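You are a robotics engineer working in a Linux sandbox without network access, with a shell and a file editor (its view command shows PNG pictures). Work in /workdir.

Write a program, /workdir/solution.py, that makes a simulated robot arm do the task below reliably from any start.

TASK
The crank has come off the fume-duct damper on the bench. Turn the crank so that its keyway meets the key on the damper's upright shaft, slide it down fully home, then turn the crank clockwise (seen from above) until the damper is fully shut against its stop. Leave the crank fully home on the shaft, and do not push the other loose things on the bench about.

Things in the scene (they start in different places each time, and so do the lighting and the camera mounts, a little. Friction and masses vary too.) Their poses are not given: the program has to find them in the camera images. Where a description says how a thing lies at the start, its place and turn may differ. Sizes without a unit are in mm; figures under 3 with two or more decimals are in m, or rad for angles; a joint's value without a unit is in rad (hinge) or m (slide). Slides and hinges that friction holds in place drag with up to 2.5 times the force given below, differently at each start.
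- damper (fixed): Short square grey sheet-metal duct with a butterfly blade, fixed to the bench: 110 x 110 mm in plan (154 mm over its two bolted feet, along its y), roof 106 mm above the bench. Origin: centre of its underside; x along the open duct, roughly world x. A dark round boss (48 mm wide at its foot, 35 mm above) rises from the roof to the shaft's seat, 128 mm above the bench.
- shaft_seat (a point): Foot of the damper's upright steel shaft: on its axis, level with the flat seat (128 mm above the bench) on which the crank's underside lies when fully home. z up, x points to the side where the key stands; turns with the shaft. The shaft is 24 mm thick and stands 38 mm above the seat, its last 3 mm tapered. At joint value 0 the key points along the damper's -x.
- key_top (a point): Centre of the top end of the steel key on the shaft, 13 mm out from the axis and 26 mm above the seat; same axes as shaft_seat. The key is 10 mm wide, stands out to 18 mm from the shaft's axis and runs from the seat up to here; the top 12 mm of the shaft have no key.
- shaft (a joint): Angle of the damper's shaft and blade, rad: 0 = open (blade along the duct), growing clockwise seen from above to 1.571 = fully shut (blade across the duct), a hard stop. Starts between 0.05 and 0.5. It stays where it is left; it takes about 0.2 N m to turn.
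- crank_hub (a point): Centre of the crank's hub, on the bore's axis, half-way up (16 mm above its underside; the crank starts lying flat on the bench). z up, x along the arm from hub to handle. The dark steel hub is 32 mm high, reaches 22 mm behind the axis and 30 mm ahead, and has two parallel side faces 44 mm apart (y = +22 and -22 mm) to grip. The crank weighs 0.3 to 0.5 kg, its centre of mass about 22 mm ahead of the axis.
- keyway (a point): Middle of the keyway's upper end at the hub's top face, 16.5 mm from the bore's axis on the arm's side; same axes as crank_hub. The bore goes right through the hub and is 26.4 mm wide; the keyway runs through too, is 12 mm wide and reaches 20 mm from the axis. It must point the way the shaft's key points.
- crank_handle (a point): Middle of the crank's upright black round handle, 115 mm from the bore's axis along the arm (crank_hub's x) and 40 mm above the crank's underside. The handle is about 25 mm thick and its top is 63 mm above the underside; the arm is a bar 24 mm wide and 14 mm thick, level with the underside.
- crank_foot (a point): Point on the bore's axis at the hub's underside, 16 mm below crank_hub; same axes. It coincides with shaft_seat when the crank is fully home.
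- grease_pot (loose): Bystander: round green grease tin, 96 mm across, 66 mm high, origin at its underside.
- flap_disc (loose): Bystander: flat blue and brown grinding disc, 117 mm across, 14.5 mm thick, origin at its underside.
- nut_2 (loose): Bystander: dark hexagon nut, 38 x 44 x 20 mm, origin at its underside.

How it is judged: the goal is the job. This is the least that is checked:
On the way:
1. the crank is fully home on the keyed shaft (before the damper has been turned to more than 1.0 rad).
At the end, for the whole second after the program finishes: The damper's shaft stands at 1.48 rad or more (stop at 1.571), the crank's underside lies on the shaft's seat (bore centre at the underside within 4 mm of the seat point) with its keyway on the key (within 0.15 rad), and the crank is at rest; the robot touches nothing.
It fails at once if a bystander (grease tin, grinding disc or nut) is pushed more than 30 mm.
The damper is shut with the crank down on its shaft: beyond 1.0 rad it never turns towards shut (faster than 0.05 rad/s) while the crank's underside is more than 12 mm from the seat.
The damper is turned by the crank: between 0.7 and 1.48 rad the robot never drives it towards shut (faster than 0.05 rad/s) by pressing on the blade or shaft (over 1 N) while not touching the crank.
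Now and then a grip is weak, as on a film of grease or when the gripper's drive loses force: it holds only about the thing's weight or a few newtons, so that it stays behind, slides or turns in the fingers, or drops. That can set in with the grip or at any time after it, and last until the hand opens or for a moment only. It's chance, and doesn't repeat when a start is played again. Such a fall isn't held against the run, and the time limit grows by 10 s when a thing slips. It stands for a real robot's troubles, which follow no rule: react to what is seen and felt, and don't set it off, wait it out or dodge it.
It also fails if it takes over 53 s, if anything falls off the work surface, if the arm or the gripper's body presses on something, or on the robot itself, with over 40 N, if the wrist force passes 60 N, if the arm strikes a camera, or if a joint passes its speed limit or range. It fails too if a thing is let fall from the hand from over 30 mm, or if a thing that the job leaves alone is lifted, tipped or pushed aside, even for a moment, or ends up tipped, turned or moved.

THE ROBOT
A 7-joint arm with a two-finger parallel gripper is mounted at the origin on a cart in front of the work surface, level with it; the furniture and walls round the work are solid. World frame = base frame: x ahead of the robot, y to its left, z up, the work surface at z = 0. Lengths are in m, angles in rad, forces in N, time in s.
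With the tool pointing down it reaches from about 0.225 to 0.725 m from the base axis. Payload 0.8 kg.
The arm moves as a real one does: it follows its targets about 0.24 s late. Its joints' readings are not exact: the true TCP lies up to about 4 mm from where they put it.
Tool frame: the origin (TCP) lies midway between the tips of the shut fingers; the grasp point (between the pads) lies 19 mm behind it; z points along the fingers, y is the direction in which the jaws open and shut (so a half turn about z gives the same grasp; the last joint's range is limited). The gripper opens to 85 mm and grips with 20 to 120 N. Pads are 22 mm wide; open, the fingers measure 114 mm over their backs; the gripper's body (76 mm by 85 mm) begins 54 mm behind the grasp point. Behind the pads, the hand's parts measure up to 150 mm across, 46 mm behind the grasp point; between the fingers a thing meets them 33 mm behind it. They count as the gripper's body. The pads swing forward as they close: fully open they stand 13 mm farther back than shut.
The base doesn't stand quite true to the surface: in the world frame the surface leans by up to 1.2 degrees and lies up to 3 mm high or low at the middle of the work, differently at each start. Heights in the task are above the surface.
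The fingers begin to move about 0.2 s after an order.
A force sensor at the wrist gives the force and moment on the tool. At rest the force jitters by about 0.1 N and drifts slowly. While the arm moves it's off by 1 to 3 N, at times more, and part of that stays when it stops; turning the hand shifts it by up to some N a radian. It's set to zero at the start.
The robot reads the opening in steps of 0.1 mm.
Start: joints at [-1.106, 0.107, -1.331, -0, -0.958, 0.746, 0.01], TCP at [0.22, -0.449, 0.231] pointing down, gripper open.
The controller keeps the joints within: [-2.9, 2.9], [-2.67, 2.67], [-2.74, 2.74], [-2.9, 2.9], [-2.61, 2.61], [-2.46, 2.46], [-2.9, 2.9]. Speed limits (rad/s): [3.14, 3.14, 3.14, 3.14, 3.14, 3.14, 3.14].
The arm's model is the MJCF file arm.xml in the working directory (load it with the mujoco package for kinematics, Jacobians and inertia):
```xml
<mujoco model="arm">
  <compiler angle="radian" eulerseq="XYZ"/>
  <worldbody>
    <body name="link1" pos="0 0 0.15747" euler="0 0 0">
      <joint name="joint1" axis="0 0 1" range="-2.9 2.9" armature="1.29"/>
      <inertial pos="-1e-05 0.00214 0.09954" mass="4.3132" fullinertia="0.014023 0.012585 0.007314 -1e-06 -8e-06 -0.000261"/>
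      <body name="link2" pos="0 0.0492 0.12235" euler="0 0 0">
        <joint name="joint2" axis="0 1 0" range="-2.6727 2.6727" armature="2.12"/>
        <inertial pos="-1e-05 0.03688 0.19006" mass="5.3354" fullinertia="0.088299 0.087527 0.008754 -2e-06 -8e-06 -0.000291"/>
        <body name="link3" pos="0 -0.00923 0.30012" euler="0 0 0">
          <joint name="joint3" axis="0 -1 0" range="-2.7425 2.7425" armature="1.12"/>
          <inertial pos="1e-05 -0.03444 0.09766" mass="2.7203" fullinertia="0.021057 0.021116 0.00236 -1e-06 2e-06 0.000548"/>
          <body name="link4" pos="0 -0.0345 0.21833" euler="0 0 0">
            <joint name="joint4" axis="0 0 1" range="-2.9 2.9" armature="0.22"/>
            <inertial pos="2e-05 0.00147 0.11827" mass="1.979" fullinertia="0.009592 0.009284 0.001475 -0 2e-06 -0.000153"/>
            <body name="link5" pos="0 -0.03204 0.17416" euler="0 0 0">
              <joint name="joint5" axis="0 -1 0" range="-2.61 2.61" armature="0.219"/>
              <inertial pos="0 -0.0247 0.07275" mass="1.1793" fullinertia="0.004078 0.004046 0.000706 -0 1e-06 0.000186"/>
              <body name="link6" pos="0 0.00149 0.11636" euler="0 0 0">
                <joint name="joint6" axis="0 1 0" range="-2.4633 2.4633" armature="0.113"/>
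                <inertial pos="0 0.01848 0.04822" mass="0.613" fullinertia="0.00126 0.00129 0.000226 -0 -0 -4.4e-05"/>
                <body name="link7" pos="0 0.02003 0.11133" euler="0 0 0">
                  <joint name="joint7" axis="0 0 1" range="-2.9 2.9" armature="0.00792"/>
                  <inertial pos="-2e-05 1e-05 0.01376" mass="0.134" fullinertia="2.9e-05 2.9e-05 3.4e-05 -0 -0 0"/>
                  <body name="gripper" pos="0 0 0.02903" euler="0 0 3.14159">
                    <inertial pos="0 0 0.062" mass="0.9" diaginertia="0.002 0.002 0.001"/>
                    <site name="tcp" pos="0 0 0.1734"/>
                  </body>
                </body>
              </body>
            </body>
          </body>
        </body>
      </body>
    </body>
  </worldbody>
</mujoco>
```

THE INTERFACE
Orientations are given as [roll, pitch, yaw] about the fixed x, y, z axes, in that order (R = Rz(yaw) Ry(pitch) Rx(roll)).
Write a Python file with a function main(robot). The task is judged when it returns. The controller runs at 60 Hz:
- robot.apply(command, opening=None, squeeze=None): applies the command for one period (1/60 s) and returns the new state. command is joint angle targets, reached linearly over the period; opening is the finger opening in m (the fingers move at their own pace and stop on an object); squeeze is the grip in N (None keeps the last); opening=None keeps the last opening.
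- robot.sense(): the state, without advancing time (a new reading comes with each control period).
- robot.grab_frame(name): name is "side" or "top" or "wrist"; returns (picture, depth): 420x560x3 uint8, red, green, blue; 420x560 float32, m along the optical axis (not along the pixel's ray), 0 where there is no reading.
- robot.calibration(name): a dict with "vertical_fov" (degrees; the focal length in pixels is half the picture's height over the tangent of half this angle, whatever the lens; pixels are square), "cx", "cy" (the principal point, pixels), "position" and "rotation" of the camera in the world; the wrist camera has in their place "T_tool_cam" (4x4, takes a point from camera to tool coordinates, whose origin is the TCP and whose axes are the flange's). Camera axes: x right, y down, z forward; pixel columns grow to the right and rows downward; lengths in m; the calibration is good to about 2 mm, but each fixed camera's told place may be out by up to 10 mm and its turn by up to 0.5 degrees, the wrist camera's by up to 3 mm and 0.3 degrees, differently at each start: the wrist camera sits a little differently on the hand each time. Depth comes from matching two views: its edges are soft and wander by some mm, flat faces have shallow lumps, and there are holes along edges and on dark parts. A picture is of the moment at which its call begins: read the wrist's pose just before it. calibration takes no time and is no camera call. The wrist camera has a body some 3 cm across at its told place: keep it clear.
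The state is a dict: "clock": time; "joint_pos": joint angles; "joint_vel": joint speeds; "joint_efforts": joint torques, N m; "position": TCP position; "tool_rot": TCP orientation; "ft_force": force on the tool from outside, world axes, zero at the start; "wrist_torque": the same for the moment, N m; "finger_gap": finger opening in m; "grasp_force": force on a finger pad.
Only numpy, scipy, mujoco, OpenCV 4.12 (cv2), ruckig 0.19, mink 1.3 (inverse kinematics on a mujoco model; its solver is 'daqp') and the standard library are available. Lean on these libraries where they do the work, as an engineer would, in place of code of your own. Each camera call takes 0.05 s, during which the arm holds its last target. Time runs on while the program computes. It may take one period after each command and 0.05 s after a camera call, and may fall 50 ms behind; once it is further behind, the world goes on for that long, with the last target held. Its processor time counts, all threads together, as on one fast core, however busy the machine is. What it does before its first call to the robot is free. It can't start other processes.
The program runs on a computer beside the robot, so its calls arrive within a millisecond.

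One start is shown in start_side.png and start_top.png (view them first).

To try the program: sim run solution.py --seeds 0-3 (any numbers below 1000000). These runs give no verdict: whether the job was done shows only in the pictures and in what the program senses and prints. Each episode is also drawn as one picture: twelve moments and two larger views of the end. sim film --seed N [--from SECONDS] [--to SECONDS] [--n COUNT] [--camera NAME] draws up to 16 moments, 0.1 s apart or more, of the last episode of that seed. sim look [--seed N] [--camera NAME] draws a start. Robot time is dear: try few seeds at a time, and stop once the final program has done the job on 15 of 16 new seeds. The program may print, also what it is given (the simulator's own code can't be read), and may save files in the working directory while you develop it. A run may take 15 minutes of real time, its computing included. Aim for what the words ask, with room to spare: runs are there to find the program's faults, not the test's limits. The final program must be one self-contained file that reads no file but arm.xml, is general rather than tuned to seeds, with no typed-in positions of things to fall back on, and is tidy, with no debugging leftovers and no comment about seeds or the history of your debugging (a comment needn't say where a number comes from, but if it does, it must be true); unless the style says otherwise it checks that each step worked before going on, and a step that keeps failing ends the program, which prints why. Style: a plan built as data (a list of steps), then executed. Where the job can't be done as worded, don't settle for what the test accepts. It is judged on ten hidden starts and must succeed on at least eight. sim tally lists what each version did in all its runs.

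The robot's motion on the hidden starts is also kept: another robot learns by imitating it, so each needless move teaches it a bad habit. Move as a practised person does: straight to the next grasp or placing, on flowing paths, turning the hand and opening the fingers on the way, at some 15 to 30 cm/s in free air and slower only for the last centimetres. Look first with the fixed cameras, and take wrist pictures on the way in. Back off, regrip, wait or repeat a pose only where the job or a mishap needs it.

```bash
cd /workdir; ls -la; sim --help; cat arm.xml | head -5; nproc
```

View /workdir/start_side.png

View /workdir/start_top.png

```text
total 720
drwxr-xr-x  3 agent agent   4096 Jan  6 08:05 .
drwxr-xr-x 23 root  root    4096 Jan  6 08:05 ..
-rw-r--r--  1 agent agent   2409 Jan  1  1970 arm.xml
drwxr-xr-x  2 agent agent   4096 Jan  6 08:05 pics
-rw-r--r--  1 agent agent 342383 Jan  1  1970 start_side.png
-rw-r--r--  1 agent agent 373932 Jan  1  1970 start_top.png
usage: sim [-h] {run,look,film,tally} ...

positional arguments:
  {run,look,film,tally}

options:
  -h, --help            show this help message and exit
<mujoco model="arm">
  <compiler angle="radian" eulerseq="XYZ"/>
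  <worldbody>
    <body name="link1" pos="0 0 0.15747" euler="0 0 0">
      <joint name="joint1" axis="0 0 1" range="-2.9 2.9" armature="1.29"/>
4
```

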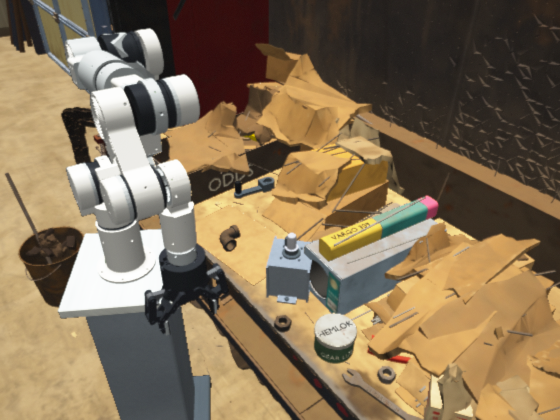

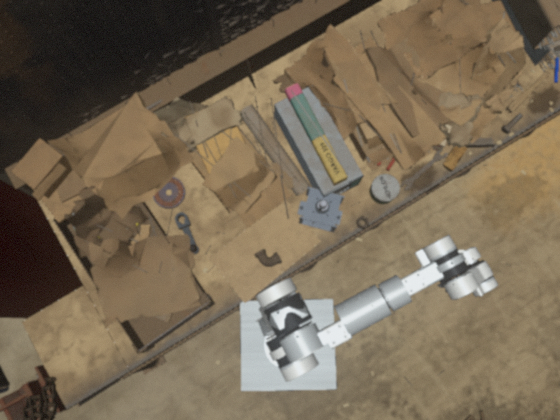

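```bash
cd /workdir; for c in run look film tally; do sim $c --help; done; ls pics; for s in 1 2 3; do sim look --seed $s; done; python -c "import matplotlib; print(1)"; python -V; pip list 2>/dev/null
```

```text
usage: sim run [-h] [--seeds SEEDS] [--film] program

positional arguments:
  program

options:
  -h, --help     show this help message and exit
  --seeds SEEDS
  --film
usage: sim look [-h] [--seed SEED] [--camera CAMERA]

options:
  -h, --help       show this help message and exit
  --seed SEED
  --camera CAMERA
usage: sim film [-h] [--seed SEED] [--from START] [--to STOP] [--n N]
                [--camera CAMERA]

options:
  -h, --help       show this help message and exit
  --seed SEED
  --from START
  --to STOP
  --n N
  --camera CAMERA
usage: sim tally [-h] [program]

positional arguments:
  program

options:
  -h, --help  show this help message and exit
picture: /workdir/pics/look_1.png
picture: /workdir/pics/look_2.png
picture: /workdir/pics/look_3.png
Python 3.13.15
Traceback (most recent call last):
  File "<string>", line 1, in <module>
    import matplotlib; print(1)
    ^^^^^^^^^^^^^^^^^
ModuleNotFoundError: No module named 'matplotlib'
```

View /workdir/pics/look_1.png

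View /workdir/pics/look_2.png

View /workdir/pics/look_3.png

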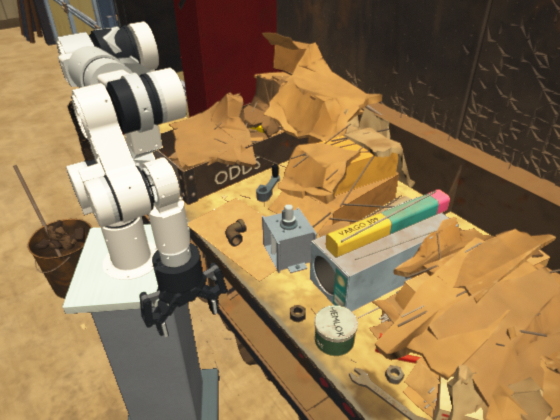

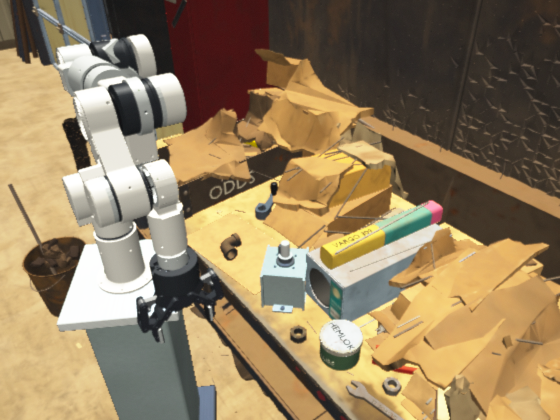

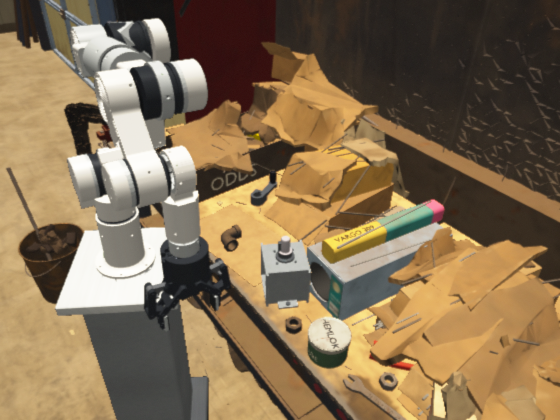

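```bash
cd /workdir; mkdir -p data; cat > cap.py <<'E'
import numpy as np, pickle, time, os
def main(robot):
    d={'state':robot.sense()}
    for n in ['side','top','wrist']:
        d[n]=robot.grab_frame(n); d[n+'_cal']=robot.calibration(n)
    d['top2']=robot.grab_frame('top'); d['side2']=robot.grab_frame('side')
    pickle.dump(d,open('data/fix_%d.pkl'%(time.time()*1000),'wb'))
    print(d['state']); 
    for n in ['side','top','wrist']: print(d[n+'_cal'])
E
time sim run cap.py --seeds 0-7 | head -80; ls data
```

```text
seed 0: ran (1.55 s)
  peaks (forces smoothed over 0.04 s; joint_speed as a share of its limit): {'wrist_N': 0.66, 'joint_speed': 0.01}
  printed:
    {'clock': 0.0, 'joint_pos': array([-1.10588257e+00,  1.15562847e-01, -1.34218556e+00,  1.23248466e-03,
           -9.61009701e-01,  7.46140681e-01,  1.01081498e-02]), 'joint_vel': array([ 0.00253603, -0.01977973,  0.01889741, -0.00032737,  0.00866002,
           -0.00123264, -0.0002896 ]), 'joint_efforts': array([-1.56711512e-01, -2.48319908e+01,  2.13823282e+01, -7.79089847e-01,
            1.78231272e+00,  7.55943168e-02,  5.76241079e-03]), 'position': array([ 0.21752998, -0.4438332 ,  0.22126429]), 'tool_rot': array([-3.14060339,  0.02331723, -1.11582588]), 'ft_force': array([0., 0., 0.]), 'wrist_torque': array([-0.00139303, -0.00090106, -0.00209534]), 'grasp_force': 0.0, 'finger_gap': 0.08537600000000001}
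    {'vertical_fov': 48.003107980888785, 'cx': 280.24175754824705, 'cy': 213.28925588094233, 'position': array([ 0.31254488, -1.02863396,  0.85932633]), 'rotation': array([-2.17545998,  0.02435968, -0.11834737])}
    {'vertical_fov': 40.37706969602402, 'cx': 271.62630128597254, 'cy': 218.42026462649636, 'position': array([0.09136247, 0.04759016, 1.98458448]), 'rotation': array([-2.95527187,  0.00948673, -1.57106047])}
    {'vertical_fov': 67.21143109446054, 'cx': 278.3017239836493, 'cy': 206.13552484102053, 'T_tool_cam': array([[-2.32714329e-04, -9.64645459e-01, -2.63550913e-01,
             6.64917611e-02],
           [ 9.99999878e-01, -1.09801720e-04, -4.81100858e-04,
             3.47333385e-03],
           [ 4.35153414e-04, -2.63550993e-01,  9.64645367e-01,
            -1.42947160e-01],
           [ 0.00000000e+00,  0.00000000e+00,  0.00000000e+00,
             1.00000000e+00]])}
seed 1: ran (1.55 s)
  peaks (forces smoothed over 0.04 s; joint_speed as a share of its limit): {'wrist_N': 0.19, 'joint_speed': 0.0}
  printed:
    {'clock': 0.0, 'joint_pos': array([-1.10614588e+00,  1.15729941e-01, -1.33077515e+00,  1.21250196e-03,
           -9.61492440e-01,  7.46306989e-01,  1.00988802e-02]), 'joint_vel': array([ 0.00166185, -0.00249678,  0.00292993,  0.00179903,  0.00150553,
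            0.00209316,  0.00091286]), 'joint_efforts': array([ 6.39466103e-01, -2.47694423e+01,  2.45598377e+01, -7.26949941e-01,
            1.94480249e+00,  6.26432415e-02,  5.64075587e-03]), 'position': array([ 0.21910218, -0.44727826,  0.22641401]), 'tool_rot': array([-3.14051785,  0.01272327, -1.11607996]), 'ft_force': array([0., 0., 0.]), 'wrist_torque': array([ 0.0020677 , -0.00473081,  0.00139966]), 'grasp_force': 0.0, 'finger_gap': 0.08537600000000001}
    {'vertical_fov': 48.003107980888785, 'cx': 280.24175754824705, 'cy': 213.28925588094233, 'position': array([ 0.34474921, -1.0134456 ,  0.89486467]), 'rotation': array([-2.22315191,  0.02730471, -0.09996414])}
    {'vertical_fov': 40.37706969602402, 'cx': 271.62630128597254, 'cy': 218.42026462649636, 'position': array([0.11824014, 0.06266557, 1.9793853 ]), 'rotation': array([-2.98816870e+00,  8.75119203e-04, -1.58973131e+00])}
    {'vertical_fov': 67.21143109446054, 'cx': 278.3017239836493, 'cy': 206.13552484102053, 'T_tool_cam': array([[-2.32714329e-04, -9.64645459e-01, -2.63550913e-01,
             6.64916439e-02],
           [ 9.99999878e-01, -1.09801720e-04, -4.81100858e-04,
             3.47436131e-03],
           [ 4.35153414e-04, -2.63550993e-01,  9.64645367e-01,
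            -1.42946449e-01],
           [ 0.00000000e+00,  0.00000000e+00,  0.00000000e+00,
             1.00000000e+00]])}
seed 2: ran (1.55 s)
  peaks (forces smoothed over 0.04 s; joint_speed as a share of its limit): {'wrist_N': 0.14, 'joint_speed': 0.0}
  printed:
    {'clock': 0.0, 'joint_pos': array([-1.10582019e+00,  1.06696856e-01, -1.34254746e+00,  1.26678101e-03,
           -9.61029785e-01,  7.46256503e-01,  1.01023550e-02]), 'joint_vel': array([ 0.00371994,  0.0001405 ,  0.00099828,  0.0018728 ,  0.00021803,
           -0.00090427,  0.0001815 ]), 'joint_efforts': array([-2.75058841e-01, -2.74868511e+01,  2.15441210e+01, -7.82133578e-01,
            1.78005720e+00,  5.64997583e-02, -1.01320167e-03]), 'position': array([ 0.21771708, -0.44410634,  0.22547986]), 'tool_rot': array([-3.14048606,  0.01494978, -1.11575128]), 'ft_force': array([0., 0., 0.]), 'wrist_torque': array([ 0.00052074,  0.00271675, -0.00147965]), 'grasp_force': 0.0, 'finger_gap': 0.08537600000000001}
    {'vertical_fov': 48.003107980888785, 'cx': 280.24175754824705, 'cy': 213.28925588094233, 'position': array([ 0.33302877, -1.02922553,  0.8721891 ]), 'rotation': array([-2.16426815,  0.00980288, -0.1088309 ])}
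    {'vertical_fov': 40.37706969602402, 'cx': 271.62630128597254, 'cy': 218.42026462649636, 'position': array([0.06821866, 0.02321972, 2.00532887]), 'rotation': array([-2.95250054,  0.02291291, -1.60036486])}
    {'vertical_fov': 67.21143109446054, 'cx': 278.3017239836493, 'cy': 206.13552484102053, 'T_tool_cam': array([[-2.32714329e-04, -9.64645459e-01, -2.63550913e-01,
             6.64928683e-02],
           [ 9.99999878e-01, -1.09801720e-04, -4.81100858e-04,
             3.47672682e-03],
           [ 4.35153414e-04, -2.63550993e-01,  9.64645367e-01,
            -1.42946171e-01],
           [ 0.00000000e+00,  0.00000000e+00,  0.00000000e+00,
             1.00000000e+00]])}
seed 3: ran (1.55 s)
  peaks (forces smoothed over 0.04 s; joint_speed as a share of its limit): {'wrist_N': 0.26, 'joint_speed': 0.0}
  printed:
    {'clock': 0.0, 'joint_pos': array([-1.10575226e+00,  1.15843012e-01, -1.33077700e+00,  1.24476175e-03,
           -9.61404673e-01,  7.46202554e-01,  1.01039934e-02]), 'joint_vel': array([ 3.72566909e-03, -1.89322236e-03,  2.18791545e-03,  1.77796370e-03,
           -6.65642020e-04, -3.70777187e-04,  9.66300878e-05]), 'joint_efforts': array([-4.86135896e-01, -2.50800786e+01,  2.45319916e+01, -8.02572610e-01,
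            1.89360436e+00,  1.01159816e-01,  6.95884721e-03]), 'position': array([ 0.2193174 , -0.44724083,  0.22636259]), 'tool_rot': array([-3.1404851 ,  0.01264632, -1.11568727]), 'ft_force': array([0., 0., 0.]), 'wrist_torque': array([-0.00137615, -0.00191309, -0.00292545]), 'grasp_force': 0.0, 'finger_gap': 0.08537600000000001}
    {'vertical_fov': 48.003107980888785, 'cx': 280.24175754824705, 'cy': 213.28925588094233, 'position': array([ 0.29431149, -1.02274889,  0.87434097]), 'rotation': array([-2.19233082, -0.04382932, -0.10249538])}
    {'vertical_fov': 40.37706969602402, 'cx': 271.62630128597254, 'cy': 218.42026462649636, 'position': array([0.05041199, 0.03938542, 1.99186539]), 'rotation': array([-2.94717883,  0.00672043, -1.58288325])}
    {'vertical_fov': 67.21143109446054, 'cx': 278.3017239836493, 'cy': 206.13552484102053, 'T_tool_cam': array([[-2.32714329e-04, -9.64645459e-01, -2.63550913e-01,
             6.64918724e-02],
           [ 9.99999878e-01, -1.09801720e-04, -4.81100858e-04,
             3.47438411e-03],
           [ 4.35153414e-04, -2.63550993e-01,  9.64645367e-01,
            -1.42946646e-01],
           [ 0.00000000e+00,  0.00000000e+00,  0.00000000e+00,
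             1.00000000e+00]])}
seed 4: ran (1.55 s)
  peaks (forces smoothed over 0.04 s; joint_speed as a share of its limit): {'wrist_N': 0.07, 'joint_speed': 0.0}
  printed:
    {'clock': 0.0, 'joint_pos': array([-1.10608963e+00,  1.06695565e-01, -1.34253824e+00,  1.26286813e-03,
           -9.60960925e-01,  7.46170563e-01,  1.00932526e-02]), 'joint_vel': array([ 0.00171635, -0.00074734, -0.0006193 ,  0.00196141,  0.00141573,
           -0.00051449,  0.00020414]), 'joint_efforts': array([ 2.97577833e-01, -2.77589851e+01,  2.15240018e+01, -7.47992650e-01,
            1.74068612e+00,  9.28699285e-02, -2.52166266e-03]), 'position': array([ 0.21762192, -0.44421741,  0.22548943]), 'tool_rot': array([-3.14048814,  0.01478444, -1.11601232]), 'ft_force': array([0., 0., 0.]), 'wrist_torque': array([ 0.00543378, -0.00390277,  0.00583526]), 'grasp_force': 0.0, 'finger_gap': 0.08537600000000001}
    {'vertical_fov': 48.003107980888785, 'cx': 280.24175754824705, 'cy': 213.28925588094233, 'position': array([ 0.33028239, -1.01135205,  0.90148755]), 'rotation': array([-2.20531822, -0.00396318, -0.10112842])}
    {'vertical_fov': 40.37706969602402, 'cx': 271.62630128597254, 'cy': 218.42026462649636, 'position': array([0.11136556, 0.06607239, 1.97567862]), 'rotation': array([-2.96455651e+00, -2.76065514e-03, -1.60539659e+00])}
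    {'vertical_fov': 67.21143109446054, 'cx': 278.3017239836493, 'cy': 206.13552484102053, 'T_tool_cam': array([[-2.32714329e-04, -9.64645459e-01, -2.63550913e-01,
             6.64913002e-02],
           [ 9.99999878e-01, -1.09801720e-04, -4.81100858e-04,
fix_1799222842135.pkl
fix_1799222842161.pkl
fix_1799222842398.pkl
fix_1799222842719.pkl
fix_1799222847093.pkl
fix_1799222847390.pkl
fix_1799222847649.pkl
fix_1799222847936.pkl

real	0m10.232s
user	0m0.032s
sys	0m0.004s
```

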